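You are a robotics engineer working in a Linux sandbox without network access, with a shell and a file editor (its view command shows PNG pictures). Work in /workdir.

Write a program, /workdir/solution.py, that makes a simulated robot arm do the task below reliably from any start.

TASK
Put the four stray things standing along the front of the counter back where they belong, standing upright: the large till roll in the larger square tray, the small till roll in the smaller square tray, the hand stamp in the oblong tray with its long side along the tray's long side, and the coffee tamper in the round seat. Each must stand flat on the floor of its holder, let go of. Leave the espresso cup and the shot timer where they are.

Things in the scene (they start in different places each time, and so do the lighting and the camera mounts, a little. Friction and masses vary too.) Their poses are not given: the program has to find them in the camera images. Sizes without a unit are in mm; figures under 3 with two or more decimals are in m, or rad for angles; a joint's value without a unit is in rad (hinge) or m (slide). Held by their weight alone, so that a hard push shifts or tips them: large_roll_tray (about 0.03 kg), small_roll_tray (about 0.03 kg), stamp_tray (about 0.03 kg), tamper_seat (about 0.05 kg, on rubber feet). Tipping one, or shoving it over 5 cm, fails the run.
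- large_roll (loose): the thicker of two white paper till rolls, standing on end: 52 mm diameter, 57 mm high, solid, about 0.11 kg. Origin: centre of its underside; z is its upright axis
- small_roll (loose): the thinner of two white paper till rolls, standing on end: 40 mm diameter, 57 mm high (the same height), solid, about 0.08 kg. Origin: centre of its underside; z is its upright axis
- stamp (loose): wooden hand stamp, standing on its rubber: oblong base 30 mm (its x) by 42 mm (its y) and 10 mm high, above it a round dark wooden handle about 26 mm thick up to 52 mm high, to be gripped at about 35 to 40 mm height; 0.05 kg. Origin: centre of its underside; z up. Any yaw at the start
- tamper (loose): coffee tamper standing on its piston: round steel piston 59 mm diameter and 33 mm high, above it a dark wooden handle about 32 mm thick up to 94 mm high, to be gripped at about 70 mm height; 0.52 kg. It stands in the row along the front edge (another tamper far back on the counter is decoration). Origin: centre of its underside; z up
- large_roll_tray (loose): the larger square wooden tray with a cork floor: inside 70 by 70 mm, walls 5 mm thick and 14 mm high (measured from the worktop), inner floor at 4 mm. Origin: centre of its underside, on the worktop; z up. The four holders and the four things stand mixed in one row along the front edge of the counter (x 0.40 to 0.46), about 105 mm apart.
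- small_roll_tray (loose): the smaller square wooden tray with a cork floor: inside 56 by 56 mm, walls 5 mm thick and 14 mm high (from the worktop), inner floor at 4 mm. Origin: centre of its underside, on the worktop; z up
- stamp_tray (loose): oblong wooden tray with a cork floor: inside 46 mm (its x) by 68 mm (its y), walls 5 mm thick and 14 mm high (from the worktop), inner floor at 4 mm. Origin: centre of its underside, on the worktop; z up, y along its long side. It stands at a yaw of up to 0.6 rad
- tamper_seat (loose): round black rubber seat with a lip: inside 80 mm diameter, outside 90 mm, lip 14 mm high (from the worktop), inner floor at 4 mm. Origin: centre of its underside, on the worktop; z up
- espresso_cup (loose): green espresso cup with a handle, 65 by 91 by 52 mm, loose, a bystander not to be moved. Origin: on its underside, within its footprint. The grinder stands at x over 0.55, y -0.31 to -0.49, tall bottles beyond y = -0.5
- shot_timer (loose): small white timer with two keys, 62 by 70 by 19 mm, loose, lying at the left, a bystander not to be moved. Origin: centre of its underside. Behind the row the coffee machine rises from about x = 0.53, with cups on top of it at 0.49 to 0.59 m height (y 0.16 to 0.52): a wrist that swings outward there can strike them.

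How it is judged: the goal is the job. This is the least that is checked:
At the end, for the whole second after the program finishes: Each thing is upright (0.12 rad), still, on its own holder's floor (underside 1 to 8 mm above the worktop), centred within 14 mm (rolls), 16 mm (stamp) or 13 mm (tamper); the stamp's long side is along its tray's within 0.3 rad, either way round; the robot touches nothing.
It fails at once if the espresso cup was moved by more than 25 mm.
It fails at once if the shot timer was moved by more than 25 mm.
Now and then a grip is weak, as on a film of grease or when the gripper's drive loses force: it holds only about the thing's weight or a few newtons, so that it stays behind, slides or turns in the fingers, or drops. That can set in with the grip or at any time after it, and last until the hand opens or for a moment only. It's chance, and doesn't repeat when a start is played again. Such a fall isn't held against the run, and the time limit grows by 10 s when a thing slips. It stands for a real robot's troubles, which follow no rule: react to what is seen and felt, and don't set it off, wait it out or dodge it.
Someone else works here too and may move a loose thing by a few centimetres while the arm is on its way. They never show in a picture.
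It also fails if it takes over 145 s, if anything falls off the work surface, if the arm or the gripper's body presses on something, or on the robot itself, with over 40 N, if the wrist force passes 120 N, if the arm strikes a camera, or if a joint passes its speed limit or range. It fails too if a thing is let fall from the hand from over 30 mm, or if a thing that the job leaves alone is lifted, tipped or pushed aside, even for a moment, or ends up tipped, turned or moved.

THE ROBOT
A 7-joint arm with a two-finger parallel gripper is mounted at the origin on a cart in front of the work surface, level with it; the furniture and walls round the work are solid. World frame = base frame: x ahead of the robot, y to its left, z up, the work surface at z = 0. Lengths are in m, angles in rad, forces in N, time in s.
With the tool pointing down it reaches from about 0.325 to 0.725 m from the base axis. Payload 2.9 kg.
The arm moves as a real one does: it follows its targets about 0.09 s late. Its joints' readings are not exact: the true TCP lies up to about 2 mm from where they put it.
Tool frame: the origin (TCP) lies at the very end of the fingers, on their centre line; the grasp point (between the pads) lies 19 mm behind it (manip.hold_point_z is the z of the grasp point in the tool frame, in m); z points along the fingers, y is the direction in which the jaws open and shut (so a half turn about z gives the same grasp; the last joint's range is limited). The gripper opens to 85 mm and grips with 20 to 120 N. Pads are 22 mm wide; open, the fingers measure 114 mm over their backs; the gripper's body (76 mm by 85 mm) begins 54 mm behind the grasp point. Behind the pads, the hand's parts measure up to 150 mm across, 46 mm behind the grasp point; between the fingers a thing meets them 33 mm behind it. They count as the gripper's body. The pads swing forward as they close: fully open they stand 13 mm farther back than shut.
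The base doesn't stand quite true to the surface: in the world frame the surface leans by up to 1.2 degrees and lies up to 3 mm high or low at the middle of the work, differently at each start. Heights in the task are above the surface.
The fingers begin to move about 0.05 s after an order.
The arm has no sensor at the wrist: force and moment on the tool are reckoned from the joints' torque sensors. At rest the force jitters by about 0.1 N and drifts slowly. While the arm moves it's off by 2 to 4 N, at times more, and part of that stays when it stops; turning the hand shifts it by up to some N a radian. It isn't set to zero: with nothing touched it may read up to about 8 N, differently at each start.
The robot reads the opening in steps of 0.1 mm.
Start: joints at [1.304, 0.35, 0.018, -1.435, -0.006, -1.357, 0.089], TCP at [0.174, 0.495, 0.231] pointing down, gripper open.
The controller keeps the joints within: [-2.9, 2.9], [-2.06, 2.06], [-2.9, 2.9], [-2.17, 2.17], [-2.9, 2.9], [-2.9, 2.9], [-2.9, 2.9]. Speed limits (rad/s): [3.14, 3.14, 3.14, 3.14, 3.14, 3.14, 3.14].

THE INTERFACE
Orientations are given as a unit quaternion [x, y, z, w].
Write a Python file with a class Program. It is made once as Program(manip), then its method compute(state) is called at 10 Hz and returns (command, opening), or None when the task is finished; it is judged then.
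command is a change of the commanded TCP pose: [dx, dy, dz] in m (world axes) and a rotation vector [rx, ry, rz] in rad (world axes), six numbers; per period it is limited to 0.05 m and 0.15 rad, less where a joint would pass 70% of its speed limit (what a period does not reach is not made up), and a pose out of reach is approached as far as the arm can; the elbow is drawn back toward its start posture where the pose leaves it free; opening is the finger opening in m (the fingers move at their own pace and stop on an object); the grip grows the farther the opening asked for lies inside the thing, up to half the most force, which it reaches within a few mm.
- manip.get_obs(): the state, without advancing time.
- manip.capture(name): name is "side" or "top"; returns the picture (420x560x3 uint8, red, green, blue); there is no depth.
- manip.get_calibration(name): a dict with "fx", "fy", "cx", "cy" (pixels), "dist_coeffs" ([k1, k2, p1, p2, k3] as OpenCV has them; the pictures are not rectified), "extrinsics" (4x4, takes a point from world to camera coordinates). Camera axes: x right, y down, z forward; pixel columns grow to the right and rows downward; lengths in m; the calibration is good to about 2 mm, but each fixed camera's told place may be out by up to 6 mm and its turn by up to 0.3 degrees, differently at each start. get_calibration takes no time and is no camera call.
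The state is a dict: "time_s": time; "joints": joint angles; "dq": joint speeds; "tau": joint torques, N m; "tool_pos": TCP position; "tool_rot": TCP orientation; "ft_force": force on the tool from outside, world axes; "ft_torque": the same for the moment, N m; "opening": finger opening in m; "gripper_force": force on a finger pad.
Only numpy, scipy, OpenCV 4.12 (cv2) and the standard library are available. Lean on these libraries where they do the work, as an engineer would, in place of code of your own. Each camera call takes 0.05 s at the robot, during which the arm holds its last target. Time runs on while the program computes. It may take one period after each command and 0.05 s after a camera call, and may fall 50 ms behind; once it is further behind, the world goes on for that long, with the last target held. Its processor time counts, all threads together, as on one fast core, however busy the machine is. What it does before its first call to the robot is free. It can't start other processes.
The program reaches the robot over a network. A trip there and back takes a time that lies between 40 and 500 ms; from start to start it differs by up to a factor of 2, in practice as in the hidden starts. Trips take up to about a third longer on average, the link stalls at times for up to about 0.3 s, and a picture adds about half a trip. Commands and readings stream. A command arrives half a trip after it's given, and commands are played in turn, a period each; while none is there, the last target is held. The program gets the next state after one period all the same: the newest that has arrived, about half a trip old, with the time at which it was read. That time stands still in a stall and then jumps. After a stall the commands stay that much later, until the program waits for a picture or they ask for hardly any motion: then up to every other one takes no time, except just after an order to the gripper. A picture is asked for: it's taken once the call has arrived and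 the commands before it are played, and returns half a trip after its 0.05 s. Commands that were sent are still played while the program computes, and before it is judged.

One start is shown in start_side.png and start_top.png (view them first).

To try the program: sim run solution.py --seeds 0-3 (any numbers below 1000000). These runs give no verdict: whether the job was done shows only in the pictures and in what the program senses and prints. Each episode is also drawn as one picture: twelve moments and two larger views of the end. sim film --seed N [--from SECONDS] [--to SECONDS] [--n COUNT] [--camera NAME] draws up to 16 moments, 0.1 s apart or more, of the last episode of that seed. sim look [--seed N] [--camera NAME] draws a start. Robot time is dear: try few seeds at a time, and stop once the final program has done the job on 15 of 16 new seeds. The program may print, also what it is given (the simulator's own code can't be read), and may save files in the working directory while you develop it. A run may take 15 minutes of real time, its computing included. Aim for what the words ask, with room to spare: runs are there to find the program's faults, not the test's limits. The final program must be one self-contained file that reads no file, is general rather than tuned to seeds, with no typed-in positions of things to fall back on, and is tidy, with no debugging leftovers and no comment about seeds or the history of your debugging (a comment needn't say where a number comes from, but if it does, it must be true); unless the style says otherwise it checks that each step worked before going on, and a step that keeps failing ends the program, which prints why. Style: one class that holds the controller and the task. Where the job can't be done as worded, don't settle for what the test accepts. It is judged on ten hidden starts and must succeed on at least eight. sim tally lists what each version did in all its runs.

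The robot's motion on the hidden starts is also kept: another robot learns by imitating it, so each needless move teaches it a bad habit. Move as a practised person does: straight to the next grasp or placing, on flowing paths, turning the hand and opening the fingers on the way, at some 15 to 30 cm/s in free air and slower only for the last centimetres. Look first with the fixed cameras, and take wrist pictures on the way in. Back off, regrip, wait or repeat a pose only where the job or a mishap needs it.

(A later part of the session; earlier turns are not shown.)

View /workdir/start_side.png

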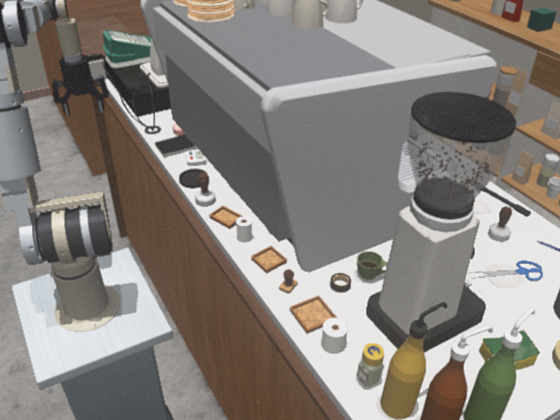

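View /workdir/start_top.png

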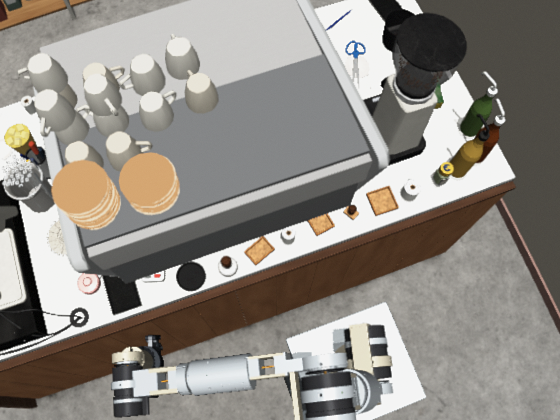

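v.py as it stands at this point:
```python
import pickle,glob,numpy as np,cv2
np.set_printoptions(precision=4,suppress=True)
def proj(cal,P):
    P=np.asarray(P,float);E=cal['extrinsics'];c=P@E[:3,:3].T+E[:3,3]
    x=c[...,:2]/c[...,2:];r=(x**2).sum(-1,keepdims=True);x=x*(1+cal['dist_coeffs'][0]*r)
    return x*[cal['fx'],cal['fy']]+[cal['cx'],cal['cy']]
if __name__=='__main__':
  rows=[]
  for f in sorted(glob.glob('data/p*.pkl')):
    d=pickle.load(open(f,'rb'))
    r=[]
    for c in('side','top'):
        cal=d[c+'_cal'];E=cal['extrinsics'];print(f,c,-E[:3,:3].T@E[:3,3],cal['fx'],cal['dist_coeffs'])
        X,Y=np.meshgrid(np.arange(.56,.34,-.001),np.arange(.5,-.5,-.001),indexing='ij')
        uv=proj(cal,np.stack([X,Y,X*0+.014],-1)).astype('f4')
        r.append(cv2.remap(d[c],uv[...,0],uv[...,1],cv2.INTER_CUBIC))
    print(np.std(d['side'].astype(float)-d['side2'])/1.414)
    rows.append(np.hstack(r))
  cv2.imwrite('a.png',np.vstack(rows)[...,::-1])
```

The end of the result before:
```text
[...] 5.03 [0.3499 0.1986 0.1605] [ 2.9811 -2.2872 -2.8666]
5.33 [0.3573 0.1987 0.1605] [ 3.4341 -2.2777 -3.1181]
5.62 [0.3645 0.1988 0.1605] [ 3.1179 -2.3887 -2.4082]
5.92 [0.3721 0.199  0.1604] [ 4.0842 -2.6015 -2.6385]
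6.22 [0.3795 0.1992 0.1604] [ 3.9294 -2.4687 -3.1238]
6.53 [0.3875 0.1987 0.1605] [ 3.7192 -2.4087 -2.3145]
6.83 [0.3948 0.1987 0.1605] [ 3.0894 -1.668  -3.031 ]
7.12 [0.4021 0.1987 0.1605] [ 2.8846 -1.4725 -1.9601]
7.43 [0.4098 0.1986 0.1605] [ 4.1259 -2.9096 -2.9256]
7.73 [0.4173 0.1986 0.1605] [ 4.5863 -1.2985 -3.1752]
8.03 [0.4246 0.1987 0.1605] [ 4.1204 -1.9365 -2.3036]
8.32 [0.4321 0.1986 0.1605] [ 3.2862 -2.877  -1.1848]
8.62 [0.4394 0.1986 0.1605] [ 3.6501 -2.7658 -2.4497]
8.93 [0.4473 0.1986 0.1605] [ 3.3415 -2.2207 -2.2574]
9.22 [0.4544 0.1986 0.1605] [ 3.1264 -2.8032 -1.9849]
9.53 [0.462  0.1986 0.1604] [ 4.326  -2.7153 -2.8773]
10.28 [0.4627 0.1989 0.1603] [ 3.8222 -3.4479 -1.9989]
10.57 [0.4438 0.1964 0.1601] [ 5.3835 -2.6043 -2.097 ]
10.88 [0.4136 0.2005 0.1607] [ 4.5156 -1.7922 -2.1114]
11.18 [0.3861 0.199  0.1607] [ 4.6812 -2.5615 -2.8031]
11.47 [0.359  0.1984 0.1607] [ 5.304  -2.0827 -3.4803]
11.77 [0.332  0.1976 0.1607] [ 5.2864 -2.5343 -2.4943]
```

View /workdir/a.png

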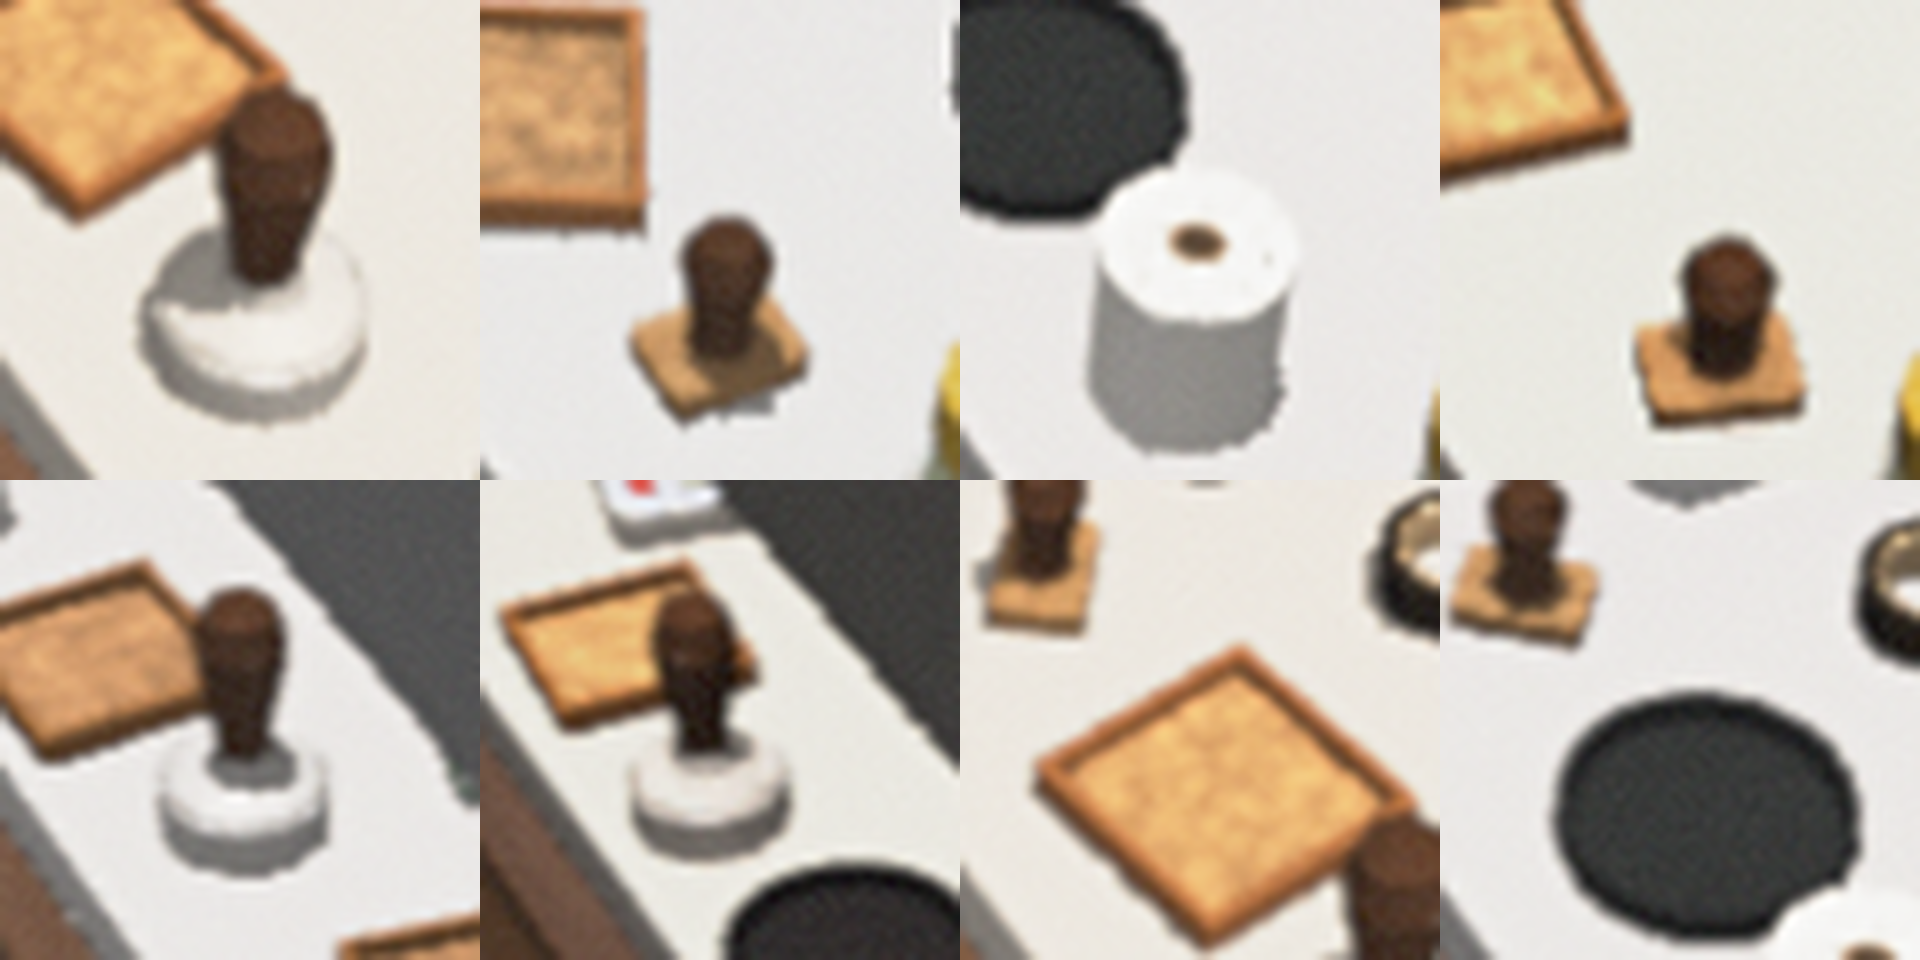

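```bash
cd /workdir; cat > head.py <<'E'
"""Puts two till rolls, a hand stamp and a coffee tamper back into their holders.

Pictures are warped into plan views of the worktop and compared with drawings of the
known shapes. One Kalman filter holds the places of all eight bodies together with the
errors of both cameras and the lean of the worktop, so that every grasp and every placing
also improves the calibration. The task is a generator that yields one command a period.
"""
from itertools import permutations
from types import SimpleNamespace

import cv2
import numpy as np
from scipy.ndimage import gaussian_filter1d, maximum_filter
from scipy.optimize import linear_sum_assignment
from scipy.spatial.transform import Rotation

MM = 0.001
PERIOD = 0.1

# Looks of the surfaces, relative to the worktop: (brightness, red minus blue).
WORKTOP = (1.0, 0.0)
CORK, RIM, WALL = (0.70, 0.47), (0.55, 0.45), (0.33, 0.30)
RUBBER, KNOB, BEECH = (0.17, 0.0), (0.20, 0.14), (0.62, 0.40)
PAPER_TOP, PAPER_SIDE, CORE = (1.04, 0.0), (0.68, 0.0), (0.42, 0.22)
STEEL_TOP, STEEL_SIDE = (0.90, 0.0), (0.58, 0.0)

# Plan view: rows run along x and columns along y.
PIXEL = 2 * MM
PLAN_ORIGIN = np.array([0.30, -0.56])
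PLAN_SHAPE = (150, 580)
BLUR = {"side": (1.4, 1.0), "top": (1.0, 1.0)}      # along y and x, in pixels
ROW_LOW, ROW_HIGH = np.array([0.364, -0.448]), np.array([0.516, 0.432])

# Layout of the filter's state: two camera errors, the worktop's plane, then the bodies.
CAMERA_ERROR = {"side": slice(0, 6), "top": slice(6, 12)}
PLANE = slice(12, 15)
WORK_MIDDLE = np.array([0.43, 0.0])

FLOOR, WALL_TOP = 4 * MM, 14 * MM


def lathe(*rings):
    """Points on a solid of revolution, from (radius, height) pairs in mm."""
    angles = np.linspace(0, 2 * np.pi, 24, endpoint=False)
    return MM * np.array([(r * np.cos(a), r * np.sin(a), z) for r, z in rings for a in angles])


def box(xs, ys, zs):
    """Corners of a box, from its bounds in mm."""
    return MM * np.array([(x, y, z) for x in xs for y in ys for z in zs], float)


def tray_shape(width, length):
    a, b = width / 2, length / 2
    walls = [((-a - 5, -a), (-b - 5, b + 5)), ((a, a + 5), (-b - 5, b + 5)),
             ((-a, a), (-b - 5, -b)), ((-a, a), (b, b + 5))]
    return ([(box((-a, a), (-b, b), (4,)), CORK)]
            + [(box(xs, ys, (0, 14)), WALL) for xs, ys in walls]
            + [(box(xs, ys, (14,)), RIM) for xs, ys in walls])


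def roll_shape(radius):
    return [(lathe((radius, 0), (radius, 57)), PAPER_SIDE),
            (lathe((radius, 57)), PAPER_TOP), (lathe((6, 57)), CORE)]


def turn(yaw):
    c, s = np.cos(yaw), np.sin(yaw)
    return np.array([[c, -s, 0], [s, c, 0], [0, 0, 1]])


def wrap(angle, period=np.pi):
    return (angle + period / 2) % period - period / 2


# A shape is a list of convex parts in drawing order. `yaws` are those tried in a search,
# `bulk` lists (radius, top) of cylinders round a body, and `grip` is the fingertips' height.
SQUARE_YAWS = np.arange(-3, 3) * np.pi / 12
BODIES = {
    "large_roll_tray": dict(shape=tray_shape(70, 70), yaws=SQUARE_YAWS, bulk=[(0.050, WALL_TOP)]),
    "small_roll_tray": dict(shape=tray_shape(56, 56), yaws=SQUARE_YAWS, bulk=[(0.042, WALL_TOP)]),
    "stamp_tray": dict(shape=tray_shape(46, 68), yaws=np.arange(-3, 4) * np.pi / 12,
                       bulk=[(0.044, WALL_TOP)]),
    "tamper_seat": dict(shape=[(lathe((45, 0), (45, 14)), RUBBER)], yaws=[0.0],
                        bulk=[(0.045, WALL_TOP)]),
    "large_roll": dict(shape=roll_shape(26), yaws=[0.0], bulk=[(0.026, 0.057)],
                       home="large_roll_tray", width=0.052, grip=0.020, play=0.009),
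    "small_roll": dict(shape=roll_shape(20), yaws=[0.0], bulk=[(0.020, 0.057)],
                       home="small_roll_tray", width=0.040, grip=0.020, play=0.008),
    "stamp": dict(shape=[(box((-15, 15), (-21, 21), (0, 10)), WALL),
                         (box((-15, 15), (-21, 21), (10,)), BEECH),
                         (lathe((8, 10), (13, 40), (11, 48), (5, 52)), KNOB)],
                  yaws=np.arange(-4, 4) * np.pi / 8, bulk=[(0.026, 0.010), (0.013, 0.052)],
                  home="stamp_tray", width=0.026, grip=0.019, play=0.008),
    "tamper": dict(shape=[(lathe((29.5, 0), (29.5, 17)), STEEL_SIDE),
                          (lathe((28, 18), (22, 26), (10, 33)), STEEL_TOP),
                          (lathe((9, 33), (16, 76), (14, 88), (7, 94)), KNOB)],
                   yaws=[0.0], bulk=[(0.030, 0.033), (0.016, 0.094)],
                   home="tamper_seat", width=0.032, grip=0.053, play=0.0105),
}
E
cat > percep.py <<'E'


class Program:
    def __init__(self, manip):
        self.manip = manip
        self.bodies = {
            name: SimpleNamespace(**{"home": None, **spec}, name=name, yaw=0.0,
                                  height=spec["bulk"][-1][1], index=slice(15 + 3 * i, 18 + 3 * i))
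            for i, (name, spec) in enumerate(BODIES.items())}
        self.things = [body for body in self.bodies.values() if body.home]
        for thing in self.things:
            thing.home = self.bodies[thing.home]
        camera_spread = [3.5 * MM] * 3 + [0.0025] * 3
        self.mean = np.zeros(15 + 3 * len(self.bodies))
        self.cov = np.diag(np.square(2 * camera_spread + [2 * MM, 0.012, 0.012]
                                     + [0.05] * 3 * len(self.bodies)))
        self.cameras = {name: self.make_camera(name) for name in CAMERA_ERROR}
        self.held = None
        self.state = None

    # ---- Estimation ----

    def position(self, body):
        return self.mean[body.index].copy()

    def plane_terms(self, point):
        return np.r_[1.0, point[:2] - WORK_MIDDLE]

    def worktop(self, point):
        return self.plane_terms(point) @ self.mean[PLANE]

    def update(self, jacobian, innovation, noise):
        gain = np.linalg.solve(jacobian @ self.cov @ jacobian.T + noise, jacobian @ self.cov).T
        self.mean += gain @ innovation
        self.cov -= gain @ jacobian @ self.cov
        self.cov = (self.cov + self.cov.T) / 2

    def forget(self, body, point):
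        """Drop what is known of the body's place, apart from its being near the point."""
        self.mean[body.index] = point
        self.cov[body.index, :] = self.cov[:, body.index] = 0
        self.cov[body.index, body.index] = np.eye(3) * 0.05 ** 2

    def rest(self, body, level, spread=0.5 * MM):
        """Use the knowledge that the body stands this high above the worktop."""
        jacobian = np.zeros((1, len(self.mean)))
        jacobian[0, body.index.start + 2] = 1
        jacobian[0, PLANE] = -self.plane_terms(self.position(body))
        self.update(jacobian, level - jacobian @ self.mean, [[spread ** 2]])

    def error_terms(self, camera, point):
        """How a camera's shift and turn move a point in its eyes."""
        return np.hstack([np.eye(3), np.cross(np.eye(3), point - camera.centre).T])

    def apparent(self, camera, point):
        return point + self.error_terms(camera, point) @ self.mean[CAMERA_ERROR[camera.name]]

    def fuse(self, camera, body, sighting):
        """Use a sighting, which fixes the body only across the camera's line of sight."""
        point = self.position(body)
        ray = point + (0, 0, body.height / 2) - camera.centre
        across = np.c_[np.eye(2), -ray[:2] / ray[2]]
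        jacobian = np.zeros((2, len(self.mean)))
        jacobian[:, body.index] = across
        jacobian[:, CAMERA_ERROR[camera.name]] = across @ self.error_terms(camera, point)
        self.update(jacobian, across @ (sighting.point - self.apparent(camera, point)), sighting.noise)

    # ---- Vision ----

    def make_camera(self, name):
        told = self.manip.get_calibration(name)
        rotation, shift = np.asarray(told["extrinsics"])[:3, :3], np.asarray(told["extrinsics"])[:3, 3]
        intrinsics = np.array([[told["fx"], 0, told["cx"]], [0, told["fy"], told["cy"]], [0, 0, 1]])
        plan_to_ray = np.c_[rotation[:, 1] * PIXEL, rotation[:, 0] * PIXEL,
                            rotation[:, :2] @ PLAN_ORIGIN + shift]
        maps = cv2.initUndistortRectifyMap(intrinsics, np.asarray(told["dist_coeffs"], float), None,
                                           np.linalg.inv(plan_to_ray), PLAN_SHAPE[::-1], cv2.CV_32FC1)
        return SimpleNamespace(name=name, centre=-rotation.T @ shift, maps=maps, image=None,
                               open_worktop=None, weight=None)

    def photograph(self, camera):
        """Take a picture as a plan view of brightness and redness."""
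        plan = cv2.remap(self.manip.capture(camera.name).astype(np.float32), *camera.maps, cv2.INTER_CUBIC)
        first, last = ((np.array([ROW_LOW, ROW_HIGH]) - PLAN_ORIGIN) / PIXEL).astype(int)
        row = plan[first[0]:last[0]:2, first[1]:last[1]:2].reshape(-1, 3)
        brightness = row.sum(axis=1)
        plan /= np.median(row[brightness > 0.9 * np.percentile(brightness, 90)], axis=0)
        camera.image = np.dstack([plan.mean(axis=2), plan[..., 0] - plan[..., 2]])
        if camera.open_worktop is None:
            # Long dark stretches are the machine, which hides part of the row, and the counter's front.
            closed = cv2.morphologyEx(camera.image[..., 0] - camera.image[..., 1], cv2.MORPH_CLOSE,
                                      np.ones((1, 101), np.uint8))
            camera.open_worktop = cv2.erode(np.float32(closed > 0.8), np.ones((3, 3), np.uint8))
        camera.weight = camera.open_worktop

    def to_plan(self, camera, points):
        """(Row, column) at which points show in the plan view."""
        rays = points - camera.centre
        return (camera.centre[:2] - rays[:, :2] * camera.centre[2] / rays[:, 2:] - PLAN_ORIGIN) / PIXEL

    def window(self, camera, shape, point, yaw, border):
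        """Top left corner and size of the part of the plan view that a shape covers."""
        pixels = self.to_plan(camera, np.vstack([part for part, _ in shape]) @ turn(yaw).T + point)
        corner = np.floor(pixels.min(axis=0)).astype(int) - border
        return corner, np.ceil(pixels.max(axis=0)).astype(int) + border + 1 - corner

    def draw(self, camera, shape, point, yaw, window):
        """Brightness, redness and cover of a shape, as blurred as in the camera."""
        fine = 3
        corner, size = window
        canvas = np.zeros((*(size * fine), 3), np.float32)
        rotation = turn(yaw).T
        for part, look in shape:
            pixels = (self.to_plan(camera, part @ rotation + point) - corner + 0.5) * fine - 0.5
            outline = cv2.convexHull(np.rint(pixels[:, ::-1] * 16).astype(np.int32))
            cv2.fillConvexPoly(canvas, outline, (*look, 1.0), shift=4)
        sprite = cv2.resize(canvas, (int(size[1]), int(size[0])), interpolation=cv2.INTER_AREA)
        return cv2.GaussianBlur(sprite, (7, 7), BLUR[camera.name][0], sigmaY=BLUR[camera.name][1])

    def crop(self, image, window, origin=(0, 0), fill=0.0):
        """A window of an image whose own corner lies at the origin, padded where it ends."""
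        corner, size = window[0] - origin, window[1]
        result = np.full((*size, *image.shape[2:]), fill, np.float32)
        low, high = np.maximum(corner, 0), np.minimum(corner + size, image.shape[:2])
        if (high > low).all():
            a, b = low - corner, high - corner
            result[a[0]:b[0], a[1]:b[1]] = image[low[0]:high[0], low[1]:high[1]]
        return result

    def draw_scene(self, camera):
        """All bodies where they are believed to be, from the farthest to the nearest."""
        layers = []
        for body in sorted(self.bodies.values(), key=lambda b: (
                b.home is not None, -np.linalg.norm(self.position(b) - camera.centre))):
            point = self.apparent(camera, self.position(body))
            window = self.window(camera, body.shape, point, body.yaw, 3)
            layers.append((body, window[0], self.draw(camera, body.shape, point, body.yaw, window)))
        return layers

    def surroundings(self, camera, body, layers, window):
        """In a window: the picture, what lies behind the body, and the weight of each pixel."""
        behind = np.full((*window[1], 2), WORKTOP, np.float32)
        weight = self.crop(camera.weight, window)
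        in_front = False
        for other, corner, sprite in layers:
            if other is body:
                in_front = True
            elif (corner < window[0] + window[1]).all() and (corner + sprite.shape[:2] > window[0]).all():
                sprite = self.crop(sprite, window, corner)
                if in_front:
                    weight *= np.clip(1 - 3 * sprite[..., 2], 0, 1)
                else:
                    behind = sprite[..., :2] + (1 - sprite[..., 2:]) * behind
        return self.crop(camera.image, window), behind, weight

    def scan(self, camera, body, layers, low, high, level):
        """How much better the picture is explained with the body at each place of a 4 mm grid.

        Returns that gain and the best yaw there. A perfect match gains what the drawing adds.
        """
        cells = np.rint((high - low) / (2 * PIXEL)).astype(int) + 1
        stretches = np.array_split(np.arange(cells[1]), 1 + cells[1] // (30 if body.home else 80))
        gains = np.empty((len(body.yaws), *cells), np.float32)
        for columns in stretches:
            count = np.array([cells[0], len(columns)])
            middle = count // 2
            point = np.r_[low + (middle + (0, columns[0])) * 2 * PIXEL, level]
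            corner, size = self.window(camera, body.shape, point, 0.0, 3 if len(body.yaws) == 1 else 9)
            area = corner - 2 * middle, size + 2 * (count - 1)
            image, behind, weight = (a[::2, ::2] for a in self.surroundings(camera, body, layers, area))
            rest = image - behind
            terms = np.dstack([rest, behind, (rest * behind).sum(axis=2), (behind ** 2).sum(axis=2),
                               np.ones_like(weight)]) * weight[..., None]
            for gain, yaw in zip(gains, body.yaws):
                sprite = self.draw(camera, body.shape, point, yaw, (corner, size))[::2, ::2]
                look, cover = sprite[..., :2], sprite[..., 2:]
                factors = np.dstack([2 * look, 2 * cover * look, -2 * cover, -cover ** 2,
                                     -(look ** 2).sum(axis=2)])
                gain[:, columns] = cv2.matchTemplate(terms, factors, cv2.TM_CCORR)
        return gains.max(axis=0), np.asarray(body.yaws)[gains.argmax(axis=0)]

    def fit(self, camera, body, layers, point, yaw):
        """Refine a body's apparent place and yaw by robust least squares on the pixels."""
        point = point.copy()
        window = self.window(camera, body.shape, point, yaw, 7)
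        image, behind, weight = self.surroundings(camera, body, layers, window)

        def change(sprite):
            return sprite[..., :2] - sprite[..., 2:] * behind

        tint = np.zeros(3)
        for _ in range(10):
            sprite = self.draw(camera, body.shape, point, yaw, window)
            added = change(sprite)
            turned = added
            if len(body.yaws) > 1:
                turned = change(self.draw(camera, body.shape, point, yaw + 0.1, window))
            slopes = [-change(slope) for slope in np.gradient(sprite, axis=(0, 1))]
            terms = np.stack([*slopes, turned - added, sprite[..., :2] * (1, 0), sprite[..., :2] * (0, 1),
                              (1 - sprite[..., 2:]) * behind], axis=-1).reshape(-1, 6)
            residual = (image - behind - added).ravel() - terms[:, 3:] @ tint
            trust = np.repeat(weight.ravel() / (1 + (residual.reshape(-1, 2) ** 2).sum(axis=1) / 0.12 ** 2), 2)
            normal = (terms.T * trust) @ terms + np.diag([0.01, 0.01, 0.01, 5, 5, 5])
            step = np.linalg.solve(normal, terms.T @ (trust * residual) - np.r_[0, 0, 0, 5 * tint])
            move = np.clip(1.4 * step[:3], -1.5, 1.5)
            point[:2] += move[:2] * PIXEL
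            yaw += move[2] * 0.1
            tint += step[3:]
            if np.abs(move).max() < 0.08:
                break
        contrast = (added ** 2).sum(axis=2)
        gain = (weight * (2 * ((image - behind) * added).sum(axis=2) - contrast)).sum()
        seen = (weight * contrast).sum()
        noise = np.linalg.inv(normal)[:2, :2] * (0.4 * PIXEL) ** 2 + np.eye(2) * (0.8 * MM) ** 2
        return SimpleNamespace(point=point, yaw=yaw, noise=noise, gain=gain, match=gain / (seen + 1e-6),
                               share=seen / contrast.sum())

    def search(self, camera, body, layers, point, reach):
        """The best sighting of the body within reach of an apparent place."""
        low, high = np.maximum(point[:2] - reach, ROW_LOW), np.minimum(point[:2] + reach, ROW_HIGH)
        gains, yaws = self.scan(camera, body, layers, low, np.maximum(low, high), point[2])
        best = np.unravel_index(gains.argmax(), gains.shape)
        return self.fit(camera, body, layers, np.r_[low + np.array(best) * 2 * PIXEL, point[2]], yaws[best])

    def survey(self):
        """Find all eight bodies with both cameras."""
        bodies, cameras = list(self.bodies.values()), list(self.cameras.values())
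        for camera in cameras:
            self.photograph(camera)
        scans = [[self.scan(camera, body, [], ROW_LOW, ROW_HIGH, 0.0) for camera in cameras] for body in bodies]
        gains = np.array([sum(maximum_filter(gain, 3) for gain, _ in pair) for pair in scans])
        grid = np.indices(gains.shape[1:]).transpose(1, 2, 0) * 2 * PIXEL + ROW_LOW
        spots, unclaimed = [], gains.max(axis=0)
        for _ in range(len(bodies) + 3):
            distance = np.linalg.norm(grid - grid.reshape(-1, 2)[unclaimed.argmax()], axis=2)
            spots.append(distance < 0.025)
            unclaimed[distance < 0.065] = -np.inf
        table = np.array([[gain[spot].max() for spot in spots] for gain in gains])
        for i, j in zip(*linear_sum_assignment(table, maximize=True)):
            best = gains[i][spots[j]].argmax()
            self.forget(bodies[i], np.r_[grid[spots[j]][best], 0.0])
            bodies[i].yaw = scans[i][0][1][spots[j]][best]
            self.rest(bodies[i], 0.0)
        sightings = []
        for camera in cameras:
            layers = self.draw_scene(camera)
            sightings += [(camera, body, self.search(camera, body, layers, self.position(body), 0.016))
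                          for body in bodies]
        self.dbg = sightings, table
        for camera, body, sighting in sightings:
            self.fuse(camera, body, sighting)
E
cat > off.py <<'E'
import pickle,glob,time,sys,numpy as np,cv2
np.set_printoptions(precision=1,suppress=True,linewidth=200)
cv2.setNumThreads(1)
exec(open('head.py').read()+open('percep.py').read())
class M:
    def __init__(s,d): s.d=d
    def capture(s,n): return s.d[n]
    def get_calibration(s,n): return s.d[n+'_cal']
def show(a): return np.clip(np.dstack([a[...,0]-a[...,1]/2,a[...,0],a[...,0]+a[...,1]/2])*220,0,255).astype('u1')[::-1,::-1]
def scene(p,c):
    w=(np.array([0,0]),np.array(PLAN_SHAPE));return p.surroundings(c,None,p.draw_scene(c),w)
if __name__=='__main__':
  rows=[]
  for f in sorted(glob.glob('data/p*.pkl')):
    p=Program(M(pickle.load(open(f,'rb'))));t=time.process_time();p.survey();print(f,time.process_time()-t,p.mean[:15]*1000)
    S=p.dbg[0]
    for i in range(8):
        b=S[i][1];o='%16s %s'%(b.name,p.position(b)*1000)
        for c,_,s in (S[i],S[i+8]):
            P=p.position(b);ray=P+(0,0,b.height/2)-c.centre;A=np.c_[np.eye(2),-ray[:2]/ray[2]]
            o+=' | res %s sd %s yaw %.2f m %.2f sh %.2f'%(A@(s.point-p.apparent(c,P))*1000,np.sqrt(np.diag(s.noise))*1000,s.yaw,s.match,s.share)
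        print(o); b.yaw=S[i][2].yaw
    print(np.sqrt(np.diag(p.cov))[12:21]*1000)
    r=[]
    for c in p.cameras.values():
        im,be,w=scene(p,c); r.append(np.vstack([show(im)[25:125],show((im-be)*w[...,None]+(.6,0))[40:125]]))
    rows.append(np.hstack(r))
  cv2.imwrite('a.png',cv2.resize(np.vstack(rows),None,fx=1.4,fy=1.4))
E
OMP_NUM_THREADS=1 python3 off.py
```

View /workdir/a.png

```text
data/p0_857.pkl 0.956530809 [-0.   1.6 -1.8 -0.2  1.4  4.2  0.3 -1.5 -2.4  0.5  0.5 -5.7 -1.3 -2.7 13.5]
 large_roll_tray [429.7 358.4   3.6] | res [-0.7  0.2] sd [0.9 0.9] yaw -0.20 m 0.47 sh 1.00 | res [ 0.7 -0.1] sd [0.9 0.9] yaw -0.16 m 1.01 sh 0.97
 small_roll_tray [432.3 158.2   0.8] | res [-0.1  0.2] sd [0.9 0.9] yaw 0.10 m 0.80 sh 0.76 | res [ 0.2 -0.2] sd [0.9 0.9] yaw 0.11 m 0.99 sh 0.83
      stamp_tray [ 455.5 -277.1   -5.2] | res [-2.3  0.5] sd [0.9 0.9] yaw -0.62 m 0.79 sh 1.00 | res [ 2.3 -0.4] sd [0.9 0.9] yaw -0.59 m 0.91 sh 1.00
     tamper_seat [453.  -52.8  -2.1] | res [-2.5  0.7] sd [0.9 0.9] yaw 0.00 m 0.75 sh 0.47 | res [ 2.7 -0.5] sd [0.9 0.9] yaw 0.00 m 1.04 sh 0.56
      large_roll [473.8 114.7   0. ] | res [-6.8  0.2] sd [1.1 1.3] yaw 0.00 m -0.17 sh 0.50 | res [16.6 -5.4] sd [1.7 2.4] yaw 0.00 m -0.98 sh 0.25
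      small_roll [ 441.  -109.5   -2.4] | res [18.5  0. ] sd [1.  1.1] yaw 0.00 m -0.31 sh 1.00 | res [-24.8   7. ] sd [1.2 1.1] yaw 0.00 m -0.64 sh 1.00
           stamp [ 446.7 -373.    -6.5] | res [-2.5  0.2] sd [0.9 1. ] yaw -1.73 m 0.84 sh 1.00 | res [ 2.6 -0.5] sd [0.9 0.9] yaw -1.72 m 1.04 sh 1.00
          tamper [434.6  39.8  -1. ] | res [-1.2 -0.1] sd [0.9 1. ] yaw 0.00 m 0.94 sh 1.00 | res [1.5 0. ] sd [1.  0.9] yaw 0.00 m 1.07 sh 0.95
[ 1.9 11.7  4.3  4.   4.2  2.5  3.9  4.2  2.1]
data/p1_560.pkl 0.9854932089999997 [ -0.1   0.7   1.6   1.4   1.1   3.1   0.1  -0.8  -0.5   0.2  -0.2  -2.5   0.3 -27.4  19.2]
 large_roll_tray [ 453.9 -265.6   -5.2] | res [0.3 0.3] sd [0.9 0.9] yaw -0.15 m 0.85 sh 0.89 | res [-0.3 -0.3] sd [0.9 0.9] yaw -0.12 m 0.99 sh 1.00
 small_roll_tray [430.4 154.6   3.1] | res [ 0.3 -0.8] sd [0.9 0.9] yaw -0.27 m 0.86 sh 0.91 | res [-0.3  0.8] sd [0.9 0.9] yaw -0.23 m 1.02 sh 1.00
      stamp_tray [452.2 -55.9  -1.2] | res [-0.   0.1] sd [0.9 0.9] yaw -0.44 m 0.69 sh 1.00 | res [ 0.  -0.1] sd [0.9 1. ] yaw -0.42 m 1.03 sh 0.83
     tamper_seat [427.9 357.3   7. ] | res [ 1.4 -1.4] sd [0.9 1.1] yaw 0.00 m 0.96 sh 0.09 | res [-1.5  1.1] sd [0.9 0.9] yaw 0.00 m 1.16 sh 0.48
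      large_roll [464.4 343.3   5.6] | res [-5.3 -0.8] sd [1.1 1.3] yaw 0.00 m -0.50 sh 0.26 | res [ 24.9 -17.3] sd [2.5 3.6] yaw 0.00 m -0.75 sh 0.25
      small_roll [361.  326.3   9. ] | res [1.5 7.8] sd [1.2 1.5] yaw 0.00 m -0.86 sh 0.41 | res [  0.2 -14.9] sd [2.3 2. ] yaw 0.00 m -1.35 sh 0.34
           stamp [442.2  45.8   0.9] | res [ 0.7 -0.7] sd [0.9 0.9] yaw 0.52 m 0.87 sh 1.00 | res [-0.9  0.8] sd [0.9 1. ] yaw 0.56 m 1.13 sh 1.00
          tamper [427.3 258.4   5.2] | res [ 0.4 -0.8] sd [0.9 1. ] yaw 0.00 m 1.04 sh 0.81 | res [-0.5  0.6] sd [0.9 0.9] yaw 0.00 m 1.19 sh 1.00
[ 1.9 11.5  4.5  3.9  4.1  2.3  3.9  4.2  2.1]
data/p2_814.pkl 0.9539921969999998 [ 1.6 -0.3 -0.1 -2.6 -0.3  3.9 -1.2  0.3 -0.4  3.1  0.5 -5.7 -0.2  3.5  0.7]
 large_roll_tray [423.7 140.1  -0.1] | res [ 1.1 -0.1] sd [0.9 0.9] yaw -0.00 m 0.81 sh 0.59 | res [-1.1  0.1] sd [0.9 0.9] yaw 0.02 m 0.98 sh 0.78
 small_roll_tray [452.9 -73.7  -0. ] | res [-1.2  0.6] sd [0.9 0.9] yaw -0.23 m 0.77 sh 1.00 | res [ 1.3 -0.7] sd [0.9 0.9] yaw -0.18 m 1.01 sh 0.67
      stamp_tray [421.7 346.7  -0.1] | res [ 1.5 -0.6] sd [0.9 0.9] yaw -0.10 m 0.33 sh 1.00 | res [-1.5  0.6] sd [0.9 0.9] yaw 0.01 m 0.96 sh 1.00
     tamper_seat [ 449.  -277.1   -0.3] | res [-3.   0.7] sd [0.9 0.9] yaw 0.00 m 0.71 sh 0.52 | res [ 3.1 -0.7] sd [0.9 0.9] yaw 0.00 m 1.00 sh 0.87
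      large_roll [472.5 116.4   0.1] | res [-4.3  0.6] sd [1.2 1.4] yaw 0.00 m -0.57 sh 0.31 | res [ 15.9 -16.9] sd [2.1 3.5] yaw 0.00 m -0.51 sh 0.14
      small_roll [ 421.8 -324.7   -0.5] | res [ 7.9 -1.8] sd [1.  1.1] yaw 0.00 m -0.74 sh 1.00 | res [-11.4   4.9] sd [1.1 1.1] yaw 0.00 m -0.31 sh 1.00
           stamp [ 448.6 -170.9   -0.2] | res [-1.4  0.2] sd [0.9 1. ] yaw 0.90 m 0.79 sh 1.00 | res [ 1.9 -0.6] sd [1. 1.] yaw 0.84 m 1.08 sh 0.90
          tamper [430.9  44.5  -0.2] | res [-0.7 -0. ] sd [0.9 1. ] yaw 0.00 m 0.94 sh 1.00 | res [ 0.9 -0.1] sd [1.  0.9] yaw 0.00 m 1.07 sh 0.95
[ 1.9 11.6  4.3  3.9  4.2  2.1  3.9  4.2  2. ]
data/p3_435.pkl 0.9434374319999996 [  2.5  -3.    0.2  -1.4   1.3   8.8  -2.3   2.9  -3.5   3.6   3.2  -9.3  -1.1 -50.2  21.7]
 large_roll_tray [ 457.  -264.4   -7.3] | res [0.3 0.4] sd [0.9 0.9] yaw 0.10 m 0.80 sh 0.87 | res [-0.2 -0.4] sd [0.9 0.9] yaw 0.13 m 1.03 sh 1.00
 small_roll_tray [458.  -66.8  -3.8] | res [ 1.4 -1.9] sd [0.9 0.9] yaw -0.08 m 0.78 sh 0.98 | res [-1.6  1.9] sd [1.  0.9] yaw -0.05 m 1.09 sh 0.72
      stamp_tray [429.9 148.7   1.5] | res [ 3.4 -4.1] sd [0.9 0.9] yaw 0.00 m 0.74 sh 1.00 | res [-3.5  3.9] sd [0.9 0.9] yaw 0.03 m 1.05 sh 1.00
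     tamper_seat [429.2 372.6   7.9] | res [6.9 3.1] sd [1.1 1.3] yaw 0.00 m 0.73 sh 0.26 | res [-4.6 -1.5] sd [1.  0.9] yaw 0.00 m 1.07 sh 0.55
      large_roll [452.9 412.3   5.8] | res [-13.   -3.7] sd [1.1 1.2] yaw 0.00 m -0.18 sh 0.62 | res [28.4  5.9] sd [1.6 2.4] yaw 0.00 m -0.89 sh 0.30
      small_roll [368.3 327.4  10.3] | res [1.2 9.8] sd [1.1 1.4] yaw 0.00 m 0.47 sh 0.61 | res [  3.1 -10.7] sd [1.5 1.5] yaw 0.00 m -0.87 sh 0.50
           stamp [ 457.2 -159.6   -5.4] | res [ 0.6 -0.6] sd [0.9 1. ] yaw -0.67 m 0.83 sh 1.00 | res [-0.8  0.5] sd [1.1 1. ] yaw -0.64 m 1.17 sh 0.92
          tamper [ 444.2 -366.1   -8.6] | res [-0.6  1.2] sd [0.9 0.9] yaw 0.00 m 0.90 sh 1.00 | res [ 1.  -1.6] sd [0.9 0.9] yaw 0.00 m 1.27 sh 1.00
[ 1.9 11.3  4.3  3.8  4.   2.2  3.8  4.1  2. ]
data/p4_56.pkl 0.9704231920000002 [ 1.4 -0.2  1.5 -0.2 -1.2  1.9 -1.1  0.3 -1.1  1.2  1.2 -2.8  0.1  2.  -1.9]
 large_roll_tray [424.6 358.7  -0.7] | res [-0.7 -0.2] sd [0.9 0.9] yaw -0.15 m 0.69 sh 0.78 | res [0.8 0.1] sd [0.9 0.9] yaw -0.14 m 1.02 sh 0.92
 small_roll_tray [ 443.3 -266.7    0.7] | res [ 0.2 -0.1] sd [0.9 0.9] yaw -0.21 m 0.67 sh 1.00 | res [-0.2  0.1] sd [0.9 0.9] yaw -0.18 m 0.93 sh 1.00
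      stamp_tray [421.5 146.8  -0.2] | res [ 0.3 -0.2] sd [0.9 0.9] yaw -0.04 m 0.72 sh 0.99 | res [-0.4  0.2] sd [0.9 0.9] yaw -0.03 m 0.95 sh 1.00
     tamper_seat [448.6 -60.2   0.5] | res [-0.3  0.6] sd [0.9 0.9] yaw 0.00 m 0.70 sh 0.64 | res [ 0.3 -0.7] sd [0.9 0.9] yaw 0.00 m 1.09 sh 0.58
      large_roll [498.2  -5.7   0.3] | res [0.5 0.6] sd [1.5 1.8] yaw 0.00 m -0.57 sh 0.40 | res [ -7.1 -11.3] sd [7.8 8. ] yaw 0.00 m 84.99 sh 0.00
      small_roll [420.  261.2  -0.2] | res [-0.3  0.6] sd [1. 1.] yaw 0.00 m 1.26 sh 1.00 | res [ 0.4 -0.9] sd [1.2 1.2] yaw 0.00 m 2.36 sh 1.00
           stamp [ 435.1 -166.     0.3] | res [ 0.2 -0.4] sd [0.9 0.9] yaw -1.74 m 0.69 sh 1.00 | res [-0.3  0.4] sd [1.  0.9] yaw 1.31 m 1.06 sh 1.00
          tamper [439.4  51.   -0.1] | res [ 0.4 -0.5] sd [0.9 0.9] yaw 0.00 m 0.84 sh 0.98 | res [-0.6  0.6] sd [1.1 1. ] yaw 0.00 m 1.10 sh 0.63
[ 1.9 11.8  4.5  3.9  4.2  2.5  3.9  4.   2.3]
data/p5_439.pkl 0.9575019789999999 [ -0.1   2.9   0.2   2.6   1.   -1.6   0.1  -2.7   0.4  -3.4   0.7   1.8   0.2 -30.6  -8.8]
 large_roll_tray [431.  363.6  -2.7] | res [2.3 0.3] sd [0.9 1. ] yaw -0.05 m 0.81 sh 0.47 | res [-2.4 -0.1] sd [0.9 0.9] yaw -0.05 m 0.99 sh 0.73
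 small_roll_tray [433.8 157.1  -1.3] | res [ 1.6 -0.5] sd [0.9 0.9] yaw -0.11 m 0.77 sh 1.00 | res [-1.6  0.5] sd [0.9 0.9] yaw -0.10 m 0.92 sh 1.00
      stamp_tray [454.6 -62.6  -0.3] | res [ 1.1 -1.3] sd [0.9 0.9] yaw 0.40 m 0.81 sh 1.00 | res [-1.1  1.2] sd [0.9 0.9] yaw 0.42 m 0.93 sh 0.77
     tamper_seat [ 446.9 -260.6    1.1] | res [ 1.1 -2.6] sd [0.9 0.9] yaw 0.00 m 0.90 sh 0.56 | res [-1.1  2.5] sd [0.9 0.9] yaw 0.00 m 0.81 sh 0.77
      large_roll [458.1 338.9  -3.2] | res [-9.7 -0.8] sd [1.2 1.5] yaw 0.00 m -0.50 sh 0.47 | res [ 28.7 -24.1] sd [1.9 2.9] yaw 0.00 m -0.60 sh 0.31
      small_roll [ 394.  -284.     4.6] | res [-3.5 10.3] sd [1.1 1.3] yaw 0.00 m -0.87 sh 0.99 | res [ 6.7 -9.9] sd [1.2 1.2] yaw 0.00 m -0.87 sh 1.00
           stamp [ 448.7 -161.5    0.5] | res [ 1.  -1.9] sd [0.9 0.9] yaw 1.08 m 0.88 sh 1.00 | res [-1.4  1.9] sd [1.  0.9] yaw 1.09 m 0.95 sh 0.98
          tamper [412.9 255.6  -1.3] | res [ 2.  -0.1] sd [0.9 1. ] yaw 0.00 m 1.07 sh 1.00 | res [-2.2  0.2] sd [0.9 0.9] yaw 0.00 m 1.03 sh 1.00
[ 1.9 11.3  4.4  4.   4.2  2.5  3.9  4.2  2.1]
data/p6_495.pkl 0.991062812 [  2.1   0.6  -2.7  -0.8   1.2   5.8  -1.7  -0.7  -3.1  -0.5   2.   -4.7  -1.9 -18.5  18.6]
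 large_roll_tray [432.2 370.    6.6] | res [1.9 3.1] sd [0.9 0.9] yaw -0.07 m 0.82 sh 0.53 | res [-2.1 -3.1] sd [0.9 0.9] yaw -0.10 m 0.89 sh 0.73
 small_roll_tray [ 452.2 -258.5   -6.7] | res [0.4 0.7] sd [0.9 0.9] yaw -0.26 m 0.79 sh 1.00 | res [-0.2 -0.6] sd [0.9 0.9] yaw -0.25 m 0.83 sh 1.00
      stamp_tray [448.9 -47.5  -2.5] | res [0.3 1.3] sd [0.9 0.9] yaw -0.34 m 0.75 sh 1.00 | res [-0.1 -1.4] sd [0.9 0.9] yaw -0.33 m 0.87 sh 0.86
     tamper_seat [425.4 152.1   2.1] | res [1.6 2.3] sd [0.9 0.9] yaw 0.00 m 0.99 sh 0.25 | res [-1.4 -2. ] sd [0.9 0.9] yaw 0.00 m 1.08 sh 0.58
      large_roll [466.   90.2  -1.9] | res [ -3.5 -11.4] sd [1.1 1.4] yaw 0.00 m 0.30 sh 1.00 | res [ 3.  15.1] sd [1.5 1.6] yaw 0.00 m -1.05 sh 0.65
      small_roll [451.4 314.7   2.7] | res [-15.6  -7.7] sd [1.3 1.5] yaw 0.00 m -0.08 sh 0.12 | res [24.3  2.9] sd [1.7 2.2] yaw 0.00 m -0.59 sh 0.50
           stamp [379.7 138.6   0.4] | res [ 4.5 -5.8] sd [1.2 1.6] yaw -0.37 m -0.71 sh 0.65 | res [-18.3  15. ] sd [2.7 3. ] yaw 0.79 m -1.99 sh 0.04
          tamper [417.3 259.1   4.4] | res [2.1 2.5] sd [0.9 1. ] yaw 0.00 m 1.10 sh 1.00 | res [-2.1 -2. ] sd [0.9 0.9] yaw 0.00 m 1.09 sh 1.00
[ 1.9 11.4  4.4  4.   4.3  2.6  3.9  4.1  2.2]
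data/p7_765.pkl 0.9530764269999992 [-1.9  0.2  0.4  0.4  1.   1.1  1.9 -0.3 -0.4  0.3 -1.5  0.2 -0.  -4.1 14.1]
 large_roll_tray [424.9 367.7   5.4] | res [0.3 0.2] sd [0.9 0.9] yaw -0.08 m 0.84 sh 0.58 | res [-0.4 -0.2] sd [0.9 0.9] yaw -0.09 m 1.03 sh 0.83
 small_roll_tray [451.  -58.7  -0.7] | res [-0.2  0.7] sd [0.9 0.9] yaw 0.15 m 0.75 sh 1.00 | res [ 0.2 -0.7] sd [0.9 0.9] yaw 0.15 m 1.02 sh 0.68
      stamp_tray [421.6 157.    2.3] | res [-0.1  0.2] sd [0.9 0.9] yaw -0.28 m 0.81 sh 1.00 | res [ 0.1 -0.2] sd [0.9 0.9] yaw -0.28 m 0.98 sh 1.00
     tamper_seat [ 445.7 -269.4   -4. ] | res [ 0.2 -0.4] sd [0.9 0.9] yaw 0.00 m 0.79 sh 1.00 | res [-0.2  0.4] sd [0.9 0.9] yaw 0.00 m 1.08 sh 1.00
      large_roll [432.6  39.6   0.5] | res [ 0.1 -0.1] sd [1. 1.] yaw 0.00 m 1.86 sh 1.00 | res [-0.2  0.1] sd [1.1 1.2] yaw 0.00 m 2.67 sh 1.00
      small_roll [453.2 382.5   5.2] | res [-0.8 -1. ] sd [1.1 1.3] yaw 0.00 m 0.43 sh 0.57 | res [37.7 35.7] sd [8. 8.] yaw 0.00 m -93.81 sh 0.00
           stamp [ 441.3 -373.4   -5.2] | res [-0.2 -0.4] sd [0.9 1. ] yaw 1.22 m 0.77 sh 1.00 | res [0.2 0.2] sd [0.9 0.9] yaw 1.21 m 1.12 sh 1.00
          tamper [422.1 260.3   3.8] | res [0.2 0.1] sd [0.9 1. ] yaw 0.00 m 1.15 sh 0.85 | res [-0.2 -0.1] sd [0.9 0.9] yaw 0.00 m 1.19 sh 1.00
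[ 1.9 11.7  4.2  4.   4.2  2.5  3.9  4.2  2. ]
```

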